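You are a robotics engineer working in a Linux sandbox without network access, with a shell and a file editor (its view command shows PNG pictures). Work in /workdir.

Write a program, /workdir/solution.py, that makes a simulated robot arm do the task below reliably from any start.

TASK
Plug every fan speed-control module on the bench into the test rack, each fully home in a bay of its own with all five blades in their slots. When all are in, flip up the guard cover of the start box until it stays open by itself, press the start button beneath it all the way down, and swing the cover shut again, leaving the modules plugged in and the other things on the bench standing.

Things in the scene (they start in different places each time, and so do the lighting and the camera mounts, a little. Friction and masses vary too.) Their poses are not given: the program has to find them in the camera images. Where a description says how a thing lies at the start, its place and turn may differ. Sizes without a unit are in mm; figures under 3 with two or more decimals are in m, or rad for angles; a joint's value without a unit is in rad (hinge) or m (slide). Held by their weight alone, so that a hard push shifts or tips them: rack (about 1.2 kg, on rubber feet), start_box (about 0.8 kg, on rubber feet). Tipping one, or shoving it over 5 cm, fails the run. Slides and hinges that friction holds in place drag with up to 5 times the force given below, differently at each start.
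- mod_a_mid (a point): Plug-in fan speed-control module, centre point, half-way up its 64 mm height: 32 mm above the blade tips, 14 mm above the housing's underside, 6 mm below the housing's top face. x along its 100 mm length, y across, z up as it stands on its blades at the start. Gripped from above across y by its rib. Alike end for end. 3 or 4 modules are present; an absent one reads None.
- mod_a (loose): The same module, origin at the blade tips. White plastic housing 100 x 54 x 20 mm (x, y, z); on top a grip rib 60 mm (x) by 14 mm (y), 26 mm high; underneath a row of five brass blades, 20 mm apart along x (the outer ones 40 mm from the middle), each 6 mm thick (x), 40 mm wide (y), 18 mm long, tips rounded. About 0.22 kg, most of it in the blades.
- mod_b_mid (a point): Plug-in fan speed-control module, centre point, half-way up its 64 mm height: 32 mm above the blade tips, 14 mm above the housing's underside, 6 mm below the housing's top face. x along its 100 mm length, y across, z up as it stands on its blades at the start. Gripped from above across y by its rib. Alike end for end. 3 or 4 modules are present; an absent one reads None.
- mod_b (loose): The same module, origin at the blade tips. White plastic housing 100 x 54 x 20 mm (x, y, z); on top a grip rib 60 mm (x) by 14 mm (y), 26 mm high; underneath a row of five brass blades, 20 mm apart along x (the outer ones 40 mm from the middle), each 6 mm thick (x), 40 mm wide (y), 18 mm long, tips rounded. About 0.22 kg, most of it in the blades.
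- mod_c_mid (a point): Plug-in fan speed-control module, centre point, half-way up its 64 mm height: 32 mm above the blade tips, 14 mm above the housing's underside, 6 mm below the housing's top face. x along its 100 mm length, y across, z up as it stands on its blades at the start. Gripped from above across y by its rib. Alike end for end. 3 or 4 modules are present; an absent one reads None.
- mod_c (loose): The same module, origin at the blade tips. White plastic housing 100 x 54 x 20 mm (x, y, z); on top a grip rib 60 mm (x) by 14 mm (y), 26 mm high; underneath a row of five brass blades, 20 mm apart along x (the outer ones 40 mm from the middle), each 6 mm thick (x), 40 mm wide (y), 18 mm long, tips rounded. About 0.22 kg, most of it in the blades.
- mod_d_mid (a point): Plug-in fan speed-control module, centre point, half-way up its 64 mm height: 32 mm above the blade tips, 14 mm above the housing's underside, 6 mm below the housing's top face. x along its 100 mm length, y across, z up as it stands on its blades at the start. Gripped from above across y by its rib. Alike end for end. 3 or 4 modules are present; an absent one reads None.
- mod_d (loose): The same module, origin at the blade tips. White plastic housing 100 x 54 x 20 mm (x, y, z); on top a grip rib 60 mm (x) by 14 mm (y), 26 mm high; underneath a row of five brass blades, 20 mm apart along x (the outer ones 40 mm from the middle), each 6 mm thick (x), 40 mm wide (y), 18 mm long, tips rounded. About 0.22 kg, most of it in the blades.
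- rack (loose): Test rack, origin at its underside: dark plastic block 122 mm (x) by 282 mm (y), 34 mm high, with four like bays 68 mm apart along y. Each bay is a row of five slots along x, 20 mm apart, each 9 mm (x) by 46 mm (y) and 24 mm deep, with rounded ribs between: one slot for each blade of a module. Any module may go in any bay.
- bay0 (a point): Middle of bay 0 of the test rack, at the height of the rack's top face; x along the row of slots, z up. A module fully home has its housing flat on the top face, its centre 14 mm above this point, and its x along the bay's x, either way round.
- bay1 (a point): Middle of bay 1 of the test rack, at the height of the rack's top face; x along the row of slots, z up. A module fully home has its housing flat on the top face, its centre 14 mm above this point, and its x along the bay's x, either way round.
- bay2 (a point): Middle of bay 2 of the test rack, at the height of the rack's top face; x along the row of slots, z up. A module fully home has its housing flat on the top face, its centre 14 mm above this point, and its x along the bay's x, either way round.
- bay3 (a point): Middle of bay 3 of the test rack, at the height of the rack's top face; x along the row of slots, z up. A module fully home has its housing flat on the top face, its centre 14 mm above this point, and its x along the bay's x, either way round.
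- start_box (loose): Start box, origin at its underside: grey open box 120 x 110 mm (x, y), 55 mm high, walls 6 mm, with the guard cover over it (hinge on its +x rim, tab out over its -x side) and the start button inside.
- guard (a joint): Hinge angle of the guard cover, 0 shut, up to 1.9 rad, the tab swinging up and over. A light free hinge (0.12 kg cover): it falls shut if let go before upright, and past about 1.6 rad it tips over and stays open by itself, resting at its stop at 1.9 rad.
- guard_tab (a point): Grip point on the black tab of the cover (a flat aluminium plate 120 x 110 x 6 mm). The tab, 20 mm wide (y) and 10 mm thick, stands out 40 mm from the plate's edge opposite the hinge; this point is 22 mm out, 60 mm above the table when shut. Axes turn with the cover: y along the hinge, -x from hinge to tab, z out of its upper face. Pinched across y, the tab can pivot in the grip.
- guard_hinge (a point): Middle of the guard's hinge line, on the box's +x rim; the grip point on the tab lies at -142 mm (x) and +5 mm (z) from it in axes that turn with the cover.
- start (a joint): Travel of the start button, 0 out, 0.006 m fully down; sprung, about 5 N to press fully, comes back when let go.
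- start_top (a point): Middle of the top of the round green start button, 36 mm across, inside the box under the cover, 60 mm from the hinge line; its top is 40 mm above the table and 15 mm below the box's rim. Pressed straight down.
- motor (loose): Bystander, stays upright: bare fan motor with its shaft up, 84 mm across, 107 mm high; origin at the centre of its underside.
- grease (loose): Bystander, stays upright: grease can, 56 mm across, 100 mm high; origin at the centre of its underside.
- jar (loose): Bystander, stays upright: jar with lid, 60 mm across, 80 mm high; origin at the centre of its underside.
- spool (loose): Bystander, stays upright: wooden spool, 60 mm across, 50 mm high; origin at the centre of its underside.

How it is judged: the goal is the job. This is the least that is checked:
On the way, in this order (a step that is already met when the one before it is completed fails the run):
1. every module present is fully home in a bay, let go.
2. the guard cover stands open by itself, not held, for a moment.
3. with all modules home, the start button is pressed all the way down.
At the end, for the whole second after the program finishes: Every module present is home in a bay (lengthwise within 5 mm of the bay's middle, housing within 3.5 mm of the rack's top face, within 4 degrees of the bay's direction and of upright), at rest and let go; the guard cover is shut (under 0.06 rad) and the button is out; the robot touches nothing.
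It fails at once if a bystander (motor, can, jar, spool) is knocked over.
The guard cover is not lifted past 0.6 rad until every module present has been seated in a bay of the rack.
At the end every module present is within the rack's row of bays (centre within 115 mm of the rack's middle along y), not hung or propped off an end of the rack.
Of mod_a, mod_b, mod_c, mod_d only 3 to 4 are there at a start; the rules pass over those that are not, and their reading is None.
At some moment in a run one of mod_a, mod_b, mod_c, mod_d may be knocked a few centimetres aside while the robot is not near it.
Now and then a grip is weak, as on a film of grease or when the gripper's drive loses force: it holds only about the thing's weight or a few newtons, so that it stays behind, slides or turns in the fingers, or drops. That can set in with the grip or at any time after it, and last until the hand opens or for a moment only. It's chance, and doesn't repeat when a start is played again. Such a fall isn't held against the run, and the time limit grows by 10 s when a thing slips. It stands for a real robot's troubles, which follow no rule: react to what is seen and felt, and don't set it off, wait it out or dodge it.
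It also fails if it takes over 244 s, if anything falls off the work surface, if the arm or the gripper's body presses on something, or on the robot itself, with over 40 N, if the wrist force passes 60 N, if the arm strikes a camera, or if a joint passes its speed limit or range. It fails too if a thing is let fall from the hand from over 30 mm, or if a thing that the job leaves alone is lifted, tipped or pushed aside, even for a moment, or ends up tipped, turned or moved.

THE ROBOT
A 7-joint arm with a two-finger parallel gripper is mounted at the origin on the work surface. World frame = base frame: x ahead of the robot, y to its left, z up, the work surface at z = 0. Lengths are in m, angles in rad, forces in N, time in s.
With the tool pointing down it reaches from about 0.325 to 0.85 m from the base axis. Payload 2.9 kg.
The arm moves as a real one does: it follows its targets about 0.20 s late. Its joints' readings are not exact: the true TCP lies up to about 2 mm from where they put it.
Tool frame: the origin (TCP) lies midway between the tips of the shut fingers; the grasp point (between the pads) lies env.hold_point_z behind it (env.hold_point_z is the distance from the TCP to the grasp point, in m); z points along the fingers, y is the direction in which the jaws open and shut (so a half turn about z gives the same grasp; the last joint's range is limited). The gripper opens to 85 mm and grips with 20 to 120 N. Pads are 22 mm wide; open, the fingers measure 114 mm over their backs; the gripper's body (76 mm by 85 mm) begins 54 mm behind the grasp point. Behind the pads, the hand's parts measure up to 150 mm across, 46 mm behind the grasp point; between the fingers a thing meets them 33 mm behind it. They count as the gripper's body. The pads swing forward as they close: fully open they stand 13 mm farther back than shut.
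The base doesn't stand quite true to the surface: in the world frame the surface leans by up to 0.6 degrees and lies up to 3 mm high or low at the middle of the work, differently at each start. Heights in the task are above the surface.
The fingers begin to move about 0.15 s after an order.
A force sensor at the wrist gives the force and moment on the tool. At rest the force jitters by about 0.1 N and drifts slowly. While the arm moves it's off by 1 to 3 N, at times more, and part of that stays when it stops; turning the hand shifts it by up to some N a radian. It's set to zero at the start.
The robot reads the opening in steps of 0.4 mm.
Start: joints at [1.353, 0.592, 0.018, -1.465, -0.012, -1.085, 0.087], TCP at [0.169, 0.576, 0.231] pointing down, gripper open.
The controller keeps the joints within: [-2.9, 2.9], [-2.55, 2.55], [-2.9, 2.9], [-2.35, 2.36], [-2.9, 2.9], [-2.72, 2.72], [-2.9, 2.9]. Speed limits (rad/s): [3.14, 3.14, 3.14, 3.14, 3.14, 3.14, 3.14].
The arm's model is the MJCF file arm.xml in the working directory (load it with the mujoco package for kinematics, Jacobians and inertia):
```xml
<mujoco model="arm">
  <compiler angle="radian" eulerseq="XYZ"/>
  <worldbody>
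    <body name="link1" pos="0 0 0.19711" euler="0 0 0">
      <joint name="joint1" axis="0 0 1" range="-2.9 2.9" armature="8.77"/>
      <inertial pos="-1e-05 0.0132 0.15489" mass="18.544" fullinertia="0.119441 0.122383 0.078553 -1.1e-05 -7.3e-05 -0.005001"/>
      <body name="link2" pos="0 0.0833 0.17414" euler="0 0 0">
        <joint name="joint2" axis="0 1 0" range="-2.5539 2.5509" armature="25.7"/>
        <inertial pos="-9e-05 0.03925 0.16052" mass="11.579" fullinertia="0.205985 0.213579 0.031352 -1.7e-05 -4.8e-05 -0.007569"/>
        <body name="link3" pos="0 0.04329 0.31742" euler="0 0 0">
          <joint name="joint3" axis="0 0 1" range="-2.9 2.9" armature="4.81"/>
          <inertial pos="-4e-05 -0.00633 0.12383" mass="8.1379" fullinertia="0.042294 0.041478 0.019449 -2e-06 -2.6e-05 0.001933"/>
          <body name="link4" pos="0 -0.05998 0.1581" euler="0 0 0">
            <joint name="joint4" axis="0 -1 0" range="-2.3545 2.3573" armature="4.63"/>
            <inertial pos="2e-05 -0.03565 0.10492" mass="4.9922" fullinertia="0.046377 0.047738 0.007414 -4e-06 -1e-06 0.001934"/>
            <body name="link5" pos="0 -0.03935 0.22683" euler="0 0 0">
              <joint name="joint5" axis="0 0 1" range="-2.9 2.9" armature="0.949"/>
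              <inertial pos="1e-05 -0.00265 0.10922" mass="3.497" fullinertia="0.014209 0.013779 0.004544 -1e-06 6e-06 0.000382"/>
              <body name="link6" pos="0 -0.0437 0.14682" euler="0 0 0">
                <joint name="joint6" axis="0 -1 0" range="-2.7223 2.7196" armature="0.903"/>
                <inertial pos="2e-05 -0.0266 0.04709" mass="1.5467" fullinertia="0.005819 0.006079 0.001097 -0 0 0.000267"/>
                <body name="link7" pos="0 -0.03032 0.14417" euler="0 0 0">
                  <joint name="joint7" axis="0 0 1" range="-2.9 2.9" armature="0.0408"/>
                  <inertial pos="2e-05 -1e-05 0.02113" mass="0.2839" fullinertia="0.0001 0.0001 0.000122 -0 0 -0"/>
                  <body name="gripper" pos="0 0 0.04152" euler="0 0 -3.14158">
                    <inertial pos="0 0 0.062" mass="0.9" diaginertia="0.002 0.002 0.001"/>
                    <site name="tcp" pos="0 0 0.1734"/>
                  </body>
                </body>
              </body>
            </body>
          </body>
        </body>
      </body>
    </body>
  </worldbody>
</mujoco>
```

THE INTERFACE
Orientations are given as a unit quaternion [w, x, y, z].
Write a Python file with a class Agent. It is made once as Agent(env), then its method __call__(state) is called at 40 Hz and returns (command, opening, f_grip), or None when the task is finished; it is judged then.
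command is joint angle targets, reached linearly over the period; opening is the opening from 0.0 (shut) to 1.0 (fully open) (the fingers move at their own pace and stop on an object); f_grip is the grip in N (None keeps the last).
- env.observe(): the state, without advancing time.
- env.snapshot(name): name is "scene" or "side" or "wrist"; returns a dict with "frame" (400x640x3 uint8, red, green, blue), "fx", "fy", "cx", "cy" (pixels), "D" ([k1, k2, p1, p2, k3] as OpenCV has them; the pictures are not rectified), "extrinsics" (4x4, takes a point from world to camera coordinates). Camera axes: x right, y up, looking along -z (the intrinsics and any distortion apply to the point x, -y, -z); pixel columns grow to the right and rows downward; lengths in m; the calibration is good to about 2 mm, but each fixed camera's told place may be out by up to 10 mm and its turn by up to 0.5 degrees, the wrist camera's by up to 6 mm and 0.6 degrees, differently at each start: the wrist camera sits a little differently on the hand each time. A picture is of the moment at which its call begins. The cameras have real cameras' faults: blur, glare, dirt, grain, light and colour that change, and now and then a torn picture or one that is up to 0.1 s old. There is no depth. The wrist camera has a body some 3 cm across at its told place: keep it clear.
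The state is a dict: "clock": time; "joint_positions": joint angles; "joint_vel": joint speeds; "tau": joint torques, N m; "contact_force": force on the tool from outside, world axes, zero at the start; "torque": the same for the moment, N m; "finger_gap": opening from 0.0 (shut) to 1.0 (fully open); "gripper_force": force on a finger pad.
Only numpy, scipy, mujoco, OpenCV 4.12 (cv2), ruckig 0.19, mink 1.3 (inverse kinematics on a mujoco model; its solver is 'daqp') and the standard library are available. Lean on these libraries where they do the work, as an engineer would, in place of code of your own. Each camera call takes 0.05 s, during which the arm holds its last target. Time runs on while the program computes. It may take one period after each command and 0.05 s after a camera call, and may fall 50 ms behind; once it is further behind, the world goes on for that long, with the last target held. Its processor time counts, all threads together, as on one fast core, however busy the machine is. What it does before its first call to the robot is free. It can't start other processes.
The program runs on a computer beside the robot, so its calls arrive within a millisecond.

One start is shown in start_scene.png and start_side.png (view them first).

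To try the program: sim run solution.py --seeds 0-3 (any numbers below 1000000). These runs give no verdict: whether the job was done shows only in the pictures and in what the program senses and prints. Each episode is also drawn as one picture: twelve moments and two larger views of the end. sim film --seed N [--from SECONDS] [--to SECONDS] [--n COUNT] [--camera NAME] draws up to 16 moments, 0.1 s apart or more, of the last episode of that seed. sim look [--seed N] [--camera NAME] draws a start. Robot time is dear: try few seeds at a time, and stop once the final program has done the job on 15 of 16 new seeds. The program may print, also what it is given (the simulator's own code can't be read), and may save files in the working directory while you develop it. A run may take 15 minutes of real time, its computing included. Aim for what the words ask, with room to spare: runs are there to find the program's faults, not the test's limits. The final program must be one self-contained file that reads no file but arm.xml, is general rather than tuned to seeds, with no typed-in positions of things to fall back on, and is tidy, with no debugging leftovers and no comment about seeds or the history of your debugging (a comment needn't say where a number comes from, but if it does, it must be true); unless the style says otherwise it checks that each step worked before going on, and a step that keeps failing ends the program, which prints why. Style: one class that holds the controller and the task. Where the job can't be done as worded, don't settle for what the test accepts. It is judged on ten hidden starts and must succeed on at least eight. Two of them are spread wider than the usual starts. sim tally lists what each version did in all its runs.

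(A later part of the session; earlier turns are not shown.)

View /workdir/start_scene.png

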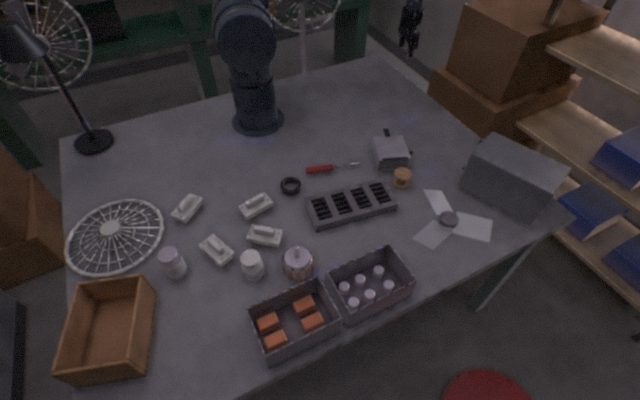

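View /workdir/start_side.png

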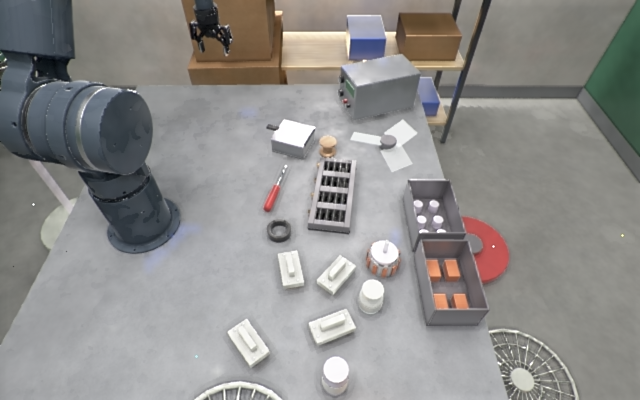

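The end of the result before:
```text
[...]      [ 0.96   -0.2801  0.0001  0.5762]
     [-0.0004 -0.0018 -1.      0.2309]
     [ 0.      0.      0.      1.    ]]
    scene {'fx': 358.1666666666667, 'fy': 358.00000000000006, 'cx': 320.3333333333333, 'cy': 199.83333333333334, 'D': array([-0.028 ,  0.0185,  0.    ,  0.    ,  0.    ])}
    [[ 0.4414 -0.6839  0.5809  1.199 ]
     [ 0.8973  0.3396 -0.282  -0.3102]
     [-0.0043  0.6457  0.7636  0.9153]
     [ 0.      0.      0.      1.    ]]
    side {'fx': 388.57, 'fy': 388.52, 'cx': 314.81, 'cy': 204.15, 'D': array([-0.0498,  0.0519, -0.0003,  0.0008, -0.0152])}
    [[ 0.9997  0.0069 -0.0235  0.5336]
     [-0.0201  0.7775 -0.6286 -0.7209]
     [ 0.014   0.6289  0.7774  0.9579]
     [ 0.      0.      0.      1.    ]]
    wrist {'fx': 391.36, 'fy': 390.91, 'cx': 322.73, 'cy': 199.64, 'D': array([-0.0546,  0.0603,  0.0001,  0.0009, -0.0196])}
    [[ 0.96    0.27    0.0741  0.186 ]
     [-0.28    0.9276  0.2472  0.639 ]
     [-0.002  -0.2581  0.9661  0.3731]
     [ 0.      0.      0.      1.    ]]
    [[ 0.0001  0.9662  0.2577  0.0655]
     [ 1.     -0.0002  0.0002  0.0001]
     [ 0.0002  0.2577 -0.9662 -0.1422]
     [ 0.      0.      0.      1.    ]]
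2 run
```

```bash
cd /workdir; cat > dev/p1.py <<'E'
import numpy as np, mujoco, pickle, mink, time
from ruckig import InputParameter, Ruckig, Trajectory
from scipy.spatial.transform import Rotation as Rot
DT=.025
def pose(p,R):
    T=np.eye(4);T[:3,:3]=R;T[:3,3]=p;return T
def down(yaw,lean=0): return (Rot.from_euler('z',yaw)*Rot.from_euler('y',-lean)*Rot.from_euler('x',np.pi)).as_matrix()
class Agent:
    def __init__(s,env):
        s.env=env
        s.m=mujoco.MjModel.from_xml_path('arm.xml');s.d=mujoco.MjData(s.m)
        s.cfg=mink.Configuration(s.m)
        s.ft=mink.FrameTask('tcp','site',1.,.5,lm_damping=1e-3);s.pt=mink.PostureTask(s.m,cost=np.array([0,0,1,0,0,0,0])*1e-2+1e-4,gain=.05)
        s.pt.set_target(np.array([0,.6,0,-1.46,0,-1.08,0]))
        s.st=env.observe();s.cfg.update(s.st['joint_positions']);s.T=s.fk(s.cfg.q);s.op=1.;s.g=s.run();s.log=[];s.shots=[]
    def fk(s,q):
        s.d.qpos[:]=q;mujoco.mj_kinematics(s.m,s.d);return pose(s.d.site_xpos[0],s.d.site_xmat[0].reshape(3,3))
    def aim(s,T):
        s.T=T;s.ft.set_target(mink.SE3.from_matrix(T))
        for _ in range(3): s.cfg.integrate_inplace(mink.solve_ik(s.cfg,[s.ft,s.pt],1.,'daqp',1e-6),1.)
    def move(s,T,v=.35):
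        A=s.T;dp=T[:3,3]-A[:3,3];rv=Rot.from_matrix(T[:3,:3]@A[:3,:3].T).as_rotvec()
        L=max(np.linalg.norm(dp),np.linalg.norm(rv)*.25,1e-4)
        i=InputParameter(1);i.current_position=[0];i.target_position=[L];i.max_velocity=[v];i.max_acceleration=[.9];i.max_jerk=[5]
        tr=Trajectory(1);Ruckig(1).calculate(i,tr)
        for t in np.arange(DT,tr.duration+DT,DT):
            u=tr.at_time(min(t,tr.duration))[0][0]/L
            s.aim(pose(A[:3,3]+u*dp,Rot.from_rotvec(rv*u).as_matrix()@A[:3,:3]));yield
    def shot(s,n='wrist',w=24):
        for _ in range(w): yield
        c=s.env.snapshot(n);c['tcp']=s.fk(s.st['joint_positions']);c['name']=n;c['t']=s.st['clock'];c['gap']=s.st['finger_gap'];s.shots.append(c);yield
    def run(s):
        yield from s.shot('side',1);yield from s.shot('scene',1)
        for az in np.radians([50,25,0,-25,-50]):
            yield from s.move(pose([.52*np.cos(az),.52*np.sin(az),.42],down(az,.22)));yield from s.shot()
        yield from s.move(pose([.5,-.28,.2],down(-.5)));yield from s.shot()
        for y in(-1.4,0,1.4):
            yield from s.move(pose([.58,.08,.17],down(y)));yield from s.shot()
        yield from s.move(pose([.47,.33,.2],down(0)));yield from s.shot()
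        s.op=.45;yield from s.shot(w=30)
        s.op=0;yield from s.shot(w=30)
    def __call__(s,st):
        s.st=st
        try: next(s.g)
        except StopIteration:
            pickle.dump((s.shots,s.log),open(f'/workdir/dev/d_{int(abs(s.shots[0]["extrinsics"][0,3])*1e5)}.pkl','wb'));print(int(abs(s.shots[0]["extrinsics"][0,3])*1e5));return None
        s.log.append((st,s.cfg.q.copy(),s.T.copy(),s.fk(st['joint_positions'])))
        return s.cfg.q.copy(),s.op,40
E
time sim run dev/p1.py --seeds 4-6; ls dev pics
```

```text
seed 4: ran (24.1 s)
  peaks (forces smoothed over 0.04 s; joint_speed as a share of its limit): {'wrist_N': 1.91, 'joint_speed': 0.6}
  printed:
    51446
seed 5: ran (24.1 s)
  peaks (forces smoothed over 0.04 s; joint_speed as a share of its limit): {'wrist_N': 1.9, 'joint_speed': 0.6}
  printed:
    53034
seed 6: ran (24.1 s)
  peaks (forces smoothed over 0.04 s; joint_speed as a share of its limit): {'wrist_N': 1.91, 'joint_speed': 0.6}
  printed:
    53522
seed 4 drawn, picture: /workdir/pics/film_5_4.png
seed 5 drawn, picture: /workdir/pics/film_5_5.png
seed 6 drawn, picture: /workdir/pics/film_5_6.png
3 run
dev:
d_51446.pkl
d_53034.pkl
d_53522.pkl
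m1.png
m2.png
p0.py
p1.py

pics:
film_5_4.png
film_5_5.png
film_5_6.png
look_1.png
look_10.png
look_11.png
look_12.png
look_13.png
look_2.png
look_3.png
look_4.png
look_5.png
look_6.png
look_7.png
look_8.png
look_9.png

real	1m0.017s
user	0m0.033s
sys	0m0.021s
```

```bash
cd /workdir; python -c "
import cv2,numpy as np,pickle
np.set_printoptions(precision=2,suppress=True,linewidth=150)
for k in (51446,53034,53522):
  S,L=pickle.load(open(f'dev/d_{k}.pkl','rb'))
  I=[s['frame'][...,::-1] for s in S[2:]]
  cv2.imwrite(f'dev/v{k}.png',np.vstack([np.hstack(I[i:i+3]) for i in range(0,12,3)]))
  for s in S[2:]: print((np.linalg.inv(s['tcp'])@np.linalg.inv(s['extrinsics']))[:3,3]*1e3,s['gap'])
for st,q,T,F in L[:330:4]: print(round(st['clock'],2),T[:3,3]*1e3,(F-T)[:3,3]*1e3,(st['joint_positions']-q)*1e3,st['contact_force'])
for st,q,T,F in L[-64::2]: print(round(st['clock'],2),st['finger_gap'],st['gripper_force'])
"
```

View /workdir/dev/v51446.png

View /workdir/dev/v53034.png

View /workdir/dev/v53522.png

```text
[  65.47    0.05 -142.17] 0.9985011709601873
[  65.48    0.09 -142.16] 0.9985011709601873
[  65.48    0.08 -142.17] 0.9985011709601873
[  65.47    0.07 -142.16] 0.9985011709601873
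[  65.49    0.08 -142.16] 0.9985011709601873
[  65.48    0.09 -142.14] 0.9985011709601873
[  65.5     0.06 -142.18] 0.9985011709601873
[  65.48    0.08 -142.13] 0.9985011709601873
[  65.47    0.06 -142.15] 0.9985011709601873
[  65.49    0.07 -142.13] 0.9985011709601873
[  65.48    0.1  -142.13] 0.4510772833723653
[  65.47    0.09 -142.12] 0.0
[  65.47    0.06 -142.16] 0.9985011709601873
[  65.48    0.06 -142.16] 0.9985011709601873
[  65.47    0.07 -142.14] 0.9985011709601873
[  65.45    0.07 -142.15] 0.9985011709601873
[  65.47    0.1  -142.17] 0.9985011709601873
[  65.47    0.07 -142.17] 0.9985011709601873
[  65.47    0.06 -142.15] 0.9985011709601873
[  65.48    0.03 -142.18] 0.9985011709601873
[  65.44    0.08 -142.17] 0.9985011709601873
[  65.46    0.08 -142.14] 0.9985011709601873
[  65.48    0.07 -142.13] 0.4510772833723653
[  65.46    0.06 -142.13] 0.0
[  65.5     0.05 -142.18] 0.9985011709601873
[  65.48    0.04 -142.17] 0.9985011709601873
[  65.46    0.09 -142.15] 0.9985011709601873
[  65.49    0.05 -142.15] 0.9985011709601873
[  65.5     0.05 -142.15] 0.9985011709601873
[  65.48    0.07 -142.17] 0.9985011709601873
[  65.5     0.1  -142.17] 0.9985011709601873
[  65.49    0.06 -142.15] 0.9985011709601873
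[  65.51    0.06 -142.15] 0.9985011709601873
[  65.47    0.08 -142.14] 0.9985011709601873
[  65.5     0.1  -142.16] 0.4510772833723653
[  65.48    0.05 -142.16] 0.0
0.0 [166.22 571.46 222.79] [0. 0. 0.] [0. 0. 0. 0. 0. 0. 0.] [0. 0. 0.]
0.2 [166.23 571.46 222.8 ] [0.11 0.09 0.18] [-1.77 -1.01  2.7  -0.89 -1.83  0.2   1.4 ] [-0.08  0.05  0.39]
0.3 [167.1  570.56 223.82] [-0.98  1.13 -0.73] [-4.83 -0.58 10.61 -1.48 -6.33  0.23  4.58] [-0.34  0.    0.57]
0.4 [171.3  566.23 228.75] [-4.83  5.31 -5.67] [-0.26 12.55 14.55  8.2  -7.31 -2.11  3.11] [-0.16  0.45  0.42]
0.5 [180.28 556.98 239.29] [-11.77  13.22 -15.83] [14.62 42.08 11.58 30.11 -2.54 -6.71 -5.1 ] [-0.24  0.17  0.69]
0.6 [194.09 542.75 255.5 ] [-23.75  21.69 -32.  ] [ 39.    82.78   7.54  51.8    3.96 -11.46 -14.88] [ 0.2   0.66 -0.78]
0.7 [211.66 524.65 276.12] [-36.25  29.72 -43.14] [ 62.97 110.28   6.28  62.86  10.12 -13.14 -21.71] [-0.8   0.27 -0.12]
0.8 [230.5  505.24 298.23] [-41.71  37.13 -47.19] [ 78.15 121.03   3.22  63.77  15.62  -5.43 -22.43] [-1.19  0.29  1.01]
0.9 [249.37 485.8  320.38] [-45.12  40.63 -48.67] [ 88.08 121.12   1.8   54.36  19.54   2.76 -19.26] [0.39 0.18 0.11]
1.0 [268.24 466.35 342.53] [-44.99  42.76 -48.45] [ 95.09 115.49   0.66  40.22  16.66  13.97 -13.84] [0.23 0.89 1.12]
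1.1 [287.1  446.93 364.66] [-44.19  45.5  -47.83] [101.05 107.37   0.01  24.47  13.76  28.71  -7.5 ] [ 0.11 -0.19  0.15]
1.2 [304.89 428.59 385.54] [-42.16  46.56 -45.88] [103.93  95.83  -0.36   8.87  10.12  40.5   -1.  ] [1.42 0.78 2.  ]
1.3 [319.13 413.93 402.25] [-37.66  41.57 -40.4 ] [97.11 77.5  -0.94 -3.84  7.03 40.37  4.11] [ 1.99 -0.12  0.62]
1.4 [328.55 404.22 413.31] [-29.47  33.24 -30.67] [ 79.33  54.18  -1.64 -10.52   4.9   36.15   8.07] [ 0.81 -0.24  1.42]
1.5 [333.16 399.46 418.73] [-20.5   21.4  -20.67] [ 54.92  31.13  -2.2  -14.35   3.86  27.55   7.99] [-0.36 -1.53  1.61]
1.6 [334.23 398.36 419.98] [-12.65   9.68 -12.33] [ 30.62  12.92  -2.37 -15.22   3.66  17.     4.85] [-0.01 -1.69  2.2 ]
1.7 [334.25 398.34 420.  ] [-6.44  3.23 -6.25] [13.78  4.31 -2.36 -9.99  3.7   8.28  2.41] [ 0.52 -0.64  1.28]
1.8 [334.25 398.34 420.  ] [-2.94  1.38 -3.33] [ 5.96  2.48 -2.2  -4.87  3.74  4.51  1.2 ] [ 0.62 -0.    0.88]
1.9 [334.25 398.34 420.  ] [-1.03 -0.01 -2.54] [ 2.79  2.55 -2.18 -3.01  1.53  2.36  0.58] [ 0.52 -0.23  0.77]
2.0 [334.25 398.34 420.  ] [-0.44 -0.3  -2.07] [ 1.6   2.53 -2.06 -1.86  1.24  1.33  0.32] [ 0.65 -0.13  0.85]
2.1 [334.25 398.34 420.  ] [-0.01 -0.49 -1.72] [ 0.9   2.44 -1.96 -1.16  0.78  0.79  0.15] [ 0.46 -0.01  0.79]
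2.2 [334.25 398.34 420.  ] [ 0.25 -0.66 -0.57] [ 0.57  0.69 -2.07 -0.59  0.52  0.47  0.07] [ 0.44 -0.11  0.71]
2.35 [334.26 398.33 420.  ] [ 0.44 -0.78  0.11] [ 0.3  -0.34 -2.08 -0.26  0.28  0.24  0.07] [ 0.56 -0.09  0.97]
2.45 [335.24 397.05 420.  ] [-0.46  0.44  0.12] [ 3.14  0.46 -2.12  0.72  0.2  -0.02 -0.18] [ 0.49 -0.11  0.85]
2.55 [339.98 390.87 420.  ] [-5.09  6.62  0.15] [16.47  3.69 -1.32  4.71  0.33 -0.71 -1.17] [ 0.6  -0.31  1.04]
2.65 [350.12 377.66 420.  ] [-13.92  18.92   0.16] [42.41  9.77  0.51 12.15  0.76 -1.91 -2.68] [0.15 0.17 1.14]
2.75 [365.71 357.34 420.  ] [-23.57  33.99   2.18] [75.26 13.54  0.9  21.29  1.03 -3.28 -3.97] [-0.08  0.01  0.46]
2.85 [385.55 331.49 420.  ] [-32.75  47.99   4.11] [107.96  12.89   1.1   24.95   0.99  -4.26  -4.1 ] [-0.25  0.48  1.41]
2.95 [406.81 303.78 420.  ] [-39.65  56.09   3.76] [130.98   7.46   1.17  17.96   0.78  -4.59  -2.99] [-0.86 -0.14 -0.31]
3.05 [427.84 276.38 420.  ] [-42.15  59.38   4.  ] [141.22  -1.54   0.98   8.03   0.28  -3.96  -1.34] [0.72 0.64 1.52]
3.15 [446.37 252.22 420.  ] [-40.25  57.19   4.27] [136.42 -10.47   0.78  -1.85   0.04  -2.71  -0.17] [0.93 1.81 1.86]
3.25 [459.91 234.58 420.  ] [-34.4   47.43   3.99] [114.47 -17.46   0.47 -10.8   -0.12  -1.34   0.21] [ 0.59 -0.64  1.52]
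3.35 [467.96 224.09 420.  ] [-26.76  32.69   4.1 ] [ 82.23 -22.83   0.1  -16.94  -0.13  -0.44   0.18] [ 1.79 -0.25  1.94]
3.45 [470.95 220.2  420.  ] [-16.71  18.05   4.93] [ 47.42 -21.78  -0.19 -14.05  -0.14   0.08   0.12] [ 1.59 -1.    2.47]
3.55 [471.28 219.76 420.  ] [-8.02  7.08  4.93] [ 20.25 -16.47  -0.31  -7.99  -0.11   0.05   0.08] [ 1.45 -2.74  0.42]
3.65 [471.28 219.76 420.  ] [-3.32  2.27  3.5 ] [  7.17 -10.03  -0.03  -3.78  -0.05   0.14   0.05] [ 1.01 -1.43  0.81]
3.75 [471.28 219.76 420.  ] [-1.55  0.82  1.64] [ 2.83 -4.95  0.1  -2.07 -0.02  0.12  0.06] [ 1.05 -1.24  0.87]
3.85 [471.28 219.76 420.  ] [-0.88  0.58  0.62] [ 1.72 -2.21  0.12 -1.19 -0.01  0.11  0.04] [ 0.99 -0.94  0.68]
3.95 [471.28 219.76 420.  ] [-0.56  0.55  0.35] [ 1.33 -1.19  0.12 -0.59  0.04  0.05  0.05] [ 1.12 -0.86  0.77]
4.05 [471.28 219.76 420.  ] [-0.36  0.48  0.28] [ 0.97 -0.81  0.14 -0.3   0.05  0.08  0.04] [ 1.04 -0.89  0.84]
4.15 [471.28 219.76 420.  ] [-0.22  0.37  0.19] [ 0.67 -0.51  0.15 -0.16  0.03  0.08  0.03] [ 1.19 -0.88  0.74]
4.3 [471.36 219.42 420.  ] [-0.18  0.57  0.07] [ 0.99 -0.04  0.1   0.12  0.07  0.06 -0.01] [ 1.07 -0.86  0.9 ]
4.4 [472.25 215.4  420.  ] [-1.    4.51  0.02] [ 8.22  1.89  0.12  2.35  0.24 -0.29 -0.61] [ 1.12 -0.69  0.89]
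4.5 [474.88 203.54 420.  ] [-3.2  15.45  0.04] [28.34  6.77  0.37  8.28  0.54 -1.28 -1.89] [ 0.99 -0.94  0.79]
4.6 [479.45 182.89 420.  ] [-5.76 31.78  0.06] [58.31 13.97  0.77 16.95  0.96 -2.63 -3.43] [ 0.52 -0.67  1.31]
4.7 [485.86 153.97 420.  ] [-7.51 50.01  0.02] [92.31 20.99  1.11 25.12  1.03 -3.72 -4.23] [ 1.   -0.04  2.46]
4.8 [493.29 120.48 420.  ] [-10.72  63.46  -1.79] [121.02  21.47   1.23  21.62   0.93  -4.52  -3.67] [ 1.86 -0.14  1.1 ]
4.9 [500.86  86.33 420.  ] [-12.44  70.53  -1.54] [137.63  13.65   1.14  13.07   0.54  -4.38  -1.32] [ 1.51  0.32 -0.1 ]
5.0 [508.03  54.   420.  ] [-12.32  70.91  -0.88] [140.87   3.75   0.92   2.71  -1.34  -3.41   0.24] [ 2.27 -0.9   1.16]
5.1 [513.79  27.99 420.  ] [-10.94  63.86  -0.85] [127.23  -3.99   0.72  -6.41  -1.51  -1.92   1.01] [ 3.14 -2.88  0.33]
5.2 [517.63  10.68 420.  ] [-10.02  49.27  -0.8 ] [ 99.1  -10.62   0.26 -14.2   -1.62  -0.7    1.12] [ 0.98 -2.42  0.34]
5.3 [519.54   2.09 420.  ] [-8.94 31.52 -0.65] [ 64.52 -13.34  -0.13 -17.15  -1.63  -0.18   0.95] [ 1.18 -2.34 -0.32]
5.4 [519.99   0.04 420.  ] [-5.2  15.41  0.01] [ 32.17  -9.24  -0.21 -11.    -1.59   0.11   0.95] [ 2.08 -3.24  0.85]
5.5 [520.  -0. 420.] [-2.58  5.37 -0.14] [12.02 -4.47 -0.16 -5.79 -1.52  0.1   0.96] [ 1.75 -2.68  1.7 ]
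5.6 [520.  -0. 420.] [-1.14  1.66 -0.18] [ 4.28 -1.84  0.08 -2.82 -1.46  0.14  0.91] [ 1.26 -2.38  1.13]
5.7 [520.  -0. 420.] [-0.55  0.68  0.  ] [ 2.16 -1.05  0.14 -1.47 -1.39  0.09  0.14] [ 1.24 -1.75  1.17]
5.8 [520.  -0. 420.] [-0.25  0.4   0.22] [ 1.58 -0.87  0.14 -0.78 -1.41  0.08  0.16] [ 1.11 -1.86  1.03]
5.9 [520.  -0. 420.] [-0.09  0.22  0.24] [ 1.16 -0.63  0.17 -0.46 -1.41  0.12  0.13] [ 1.29 -1.74  0.95]
6.0 [520.  -0. 420.] [-0.    0.05  0.19] [ 0.83 -0.37  0.15 -0.26 -1.4   0.09  0.17] [ 1.28 -1.72  0.97]
6.15 [520.    -0.01 420.  ] [ 0.07 -0.14  0.09] [ 0.46 -0.04  0.16 -0.12 -1.42  0.09  0.13] [ 1.2  -1.63  1.03]
6.25 [519.65  -1.59 420.  ] [0.47 1.34 0.11] [ 3.23  0.72  0.09  0.84 -1.33 -0.   -0.11] [ 1.29 -1.67  1.11]
6.35 [517.96  -9.19 420.  ] [2.12 8.58 0.12] [16.65  3.97  0.22  4.83 -1.11 -0.73 -0.99] [ 1.26 -1.31  1.02]
6.45 [514.36 -25.45 420.  ] [ 5.77 22.43  0.14] [42.41 10.23  0.61 12.4  -0.7  -1.88 -2.61] [ 0.94 -1.38  0.81]
6.55 [508.82 -50.45 420.  ] [11.21 39.52  0.13] [75.31 17.82  0.95 21.4  -0.39 -3.29 -3.89] [ 1.   -1.54  1.25]
6.65 [501.76 -82.27 420.  ] [16.15 55.58 -0.89] [107.92  22.52   1.28  24.63  -0.39  -4.24  -3.99] [ 0.52 -1.07  0.16]
6.75 [ 494.2  -116.37  420.  ] [17.98 65.94 -1.59] [130.89  17.99   1.24  17.76  -0.66  -4.53  -2.84] [ 1.58 -0.25  0.25]
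6.85 [ 486.73 -150.09  420.  ] [18.88 69.97 -1.1 ] [141.11   8.63   1.06   7.93  -1.11  -3.93  -1.31] [ 1.28 -1.37  1.81]
6.95 [ 480.14 -179.82  420.  ] [18.38 67.08 -0.67] [136.38  -0.58   0.86  -1.93  -1.43  -2.71  -0.09] [ 1.24 -1.63  2.54]
7.05 [ 475.32 -201.52  420.  ] [14.63 56.29 -1.  ] [114.39  -7.48   0.55 -10.88  -1.55  -1.36   0.36] [ 0.54 -1.9   1.93]
7.15 [ 472.46 -214.44  420.  ] [ 8.25 40.93 -0.84] [ 82.2  -12.91   0.14 -16.99  -1.59  -0.36   0.3 ] [ 0.83 -3.7   1.28]
7.25 [ 471.4  -219.23  420.  ] [ 3.44 23.81 -0.04] [ 47.37 -11.88  -0.11 -14.15  -1.63   0.09   0.2 ] [ 0.53 -3.49  0.45]
7.35 [ 471.28 -219.76  420.  ] [ 0.55 10.06 -0.02] [20.14 -6.72 -0.29 -8.15 -1.58  0.09  0.2 ] [ 0.45 -3.4   1.72]
7.45 [ 471.28 -219.76  420.  ] [-0.27  3.46 -0.17] [ 7.13 -2.86 -0.03 -3.98 -1.47  0.11  0.17] [ 0.87 -2.97  1.21]
7.55 [ 471.28 -219.76  420.  ] [-0.27  1.24 -0.07] [ 2.89 -1.34  0.11 -1.99 -1.42  0.13  0.19] [ 0.92 -3.05  0.81]
7.65 [ 471.28 -219.76  420.  ] [-0.13  0.59  0.14] [ 1.76 -0.96  0.15 -1.06 -1.44  0.1   0.14] [ 1.07 -2.71  1.01]
7.75 [ 471.28 -219.76  420.  ] [-0.03  0.35  0.24] [ 1.36 -0.77  0.15 -0.61 -1.4   0.08  0.17] [ 1.16 -2.65  1.18]
7.85 [ 471.28 -219.76  420.  ] [0.06 0.39 0.16] [ 0.93 -0.55  0.17 -0.38 -0.56  0.07  0.12] [ 1.04 -2.55  1.29]
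7.95 [ 471.28 -219.76  420.  ] [0.17 0.52 0.01] [ 0.68 -0.26  0.19 -0.21  0.29  0.08  0.16] [ 1.04 -2.68  1.18]
8.1 [ 471.07 -220.04  420.  ] [ 0.36  0.58 -0.03] [0.97 0.12 0.14 0.14 0.29 0.03 0.04] [ 0.9  -2.69  1.12]
8.2 [ 468.56 -223.3   420.  ] [ 2.81  3.72 -0.01] [ 8.18  1.91  0.15  2.34  0.42 -0.33 -0.46] [ 1.   -2.66  1.13]
8.3 [ 461.16 -232.94  420.  ] [ 9.79 12.43 -0.  ] [28.28  6.8   0.39  8.26  0.76 -1.26 -1.78] [ 0.99 -2.39  0.8 ]
8.4 [ 448.29 -249.72  420.  ] [20.65 24.86  0.03] [58.27 14.02  0.76 16.97  1.09 -2.65 -3.31] [ 1.2  -1.66  0.78]
8.5 [ 430.26 -273.22  420.  ] [33.52 38.   -0.06] [92.34 21.1   1.15 25.11  1.26 -3.73 -4.12] [ 1.72 -1.8   1.6 ]
21.05 0.9985011709601873 0.0
21.15 0.9985011709601873 0.0
21.2 0.9985011709601873 0.0
21.25 0.9985011709601873 0.0
21.3 0.9985011709601873 0.0
21.35 0.9371896955503513 0.0
21.4 0.8583606557377048 0.0
21.45 0.7751522248243559 0.0
21.5 0.691943793911007 0.0
21.55 0.6043559718969554 0.0
21.6 0.516768149882904 0.0
21.65 0.4554566744730679 0.0
21.7 0.4510772833723653 0.0
21.75 0.4510772833723653 0.0
21.8 0.4510772833723653 0.0
21.85 0.4510772833723653 0.0
21.9 0.4510772833723653 0.0
22.0 0.4510772833723653 0.0
22.05 0.4510772833723653 0.0
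22.1 0.4510772833723653 0.0
22.15 0.42042154566744727 0.0
22.2 0.3372131147540983 0.0
22.25 0.24962529274004683 0.0
22.3 0.1620374707259953 0.0
22.35 0.07444964871194379 0.0
22.4 0.0043793911007025755 0.0
22.45 0.0 0.0
22.5 0.0 0.0
22.55 0.0 0.0
22.6 0.0 0.0
22.65 0.0 0.0
22.7 0.0 0.0
```

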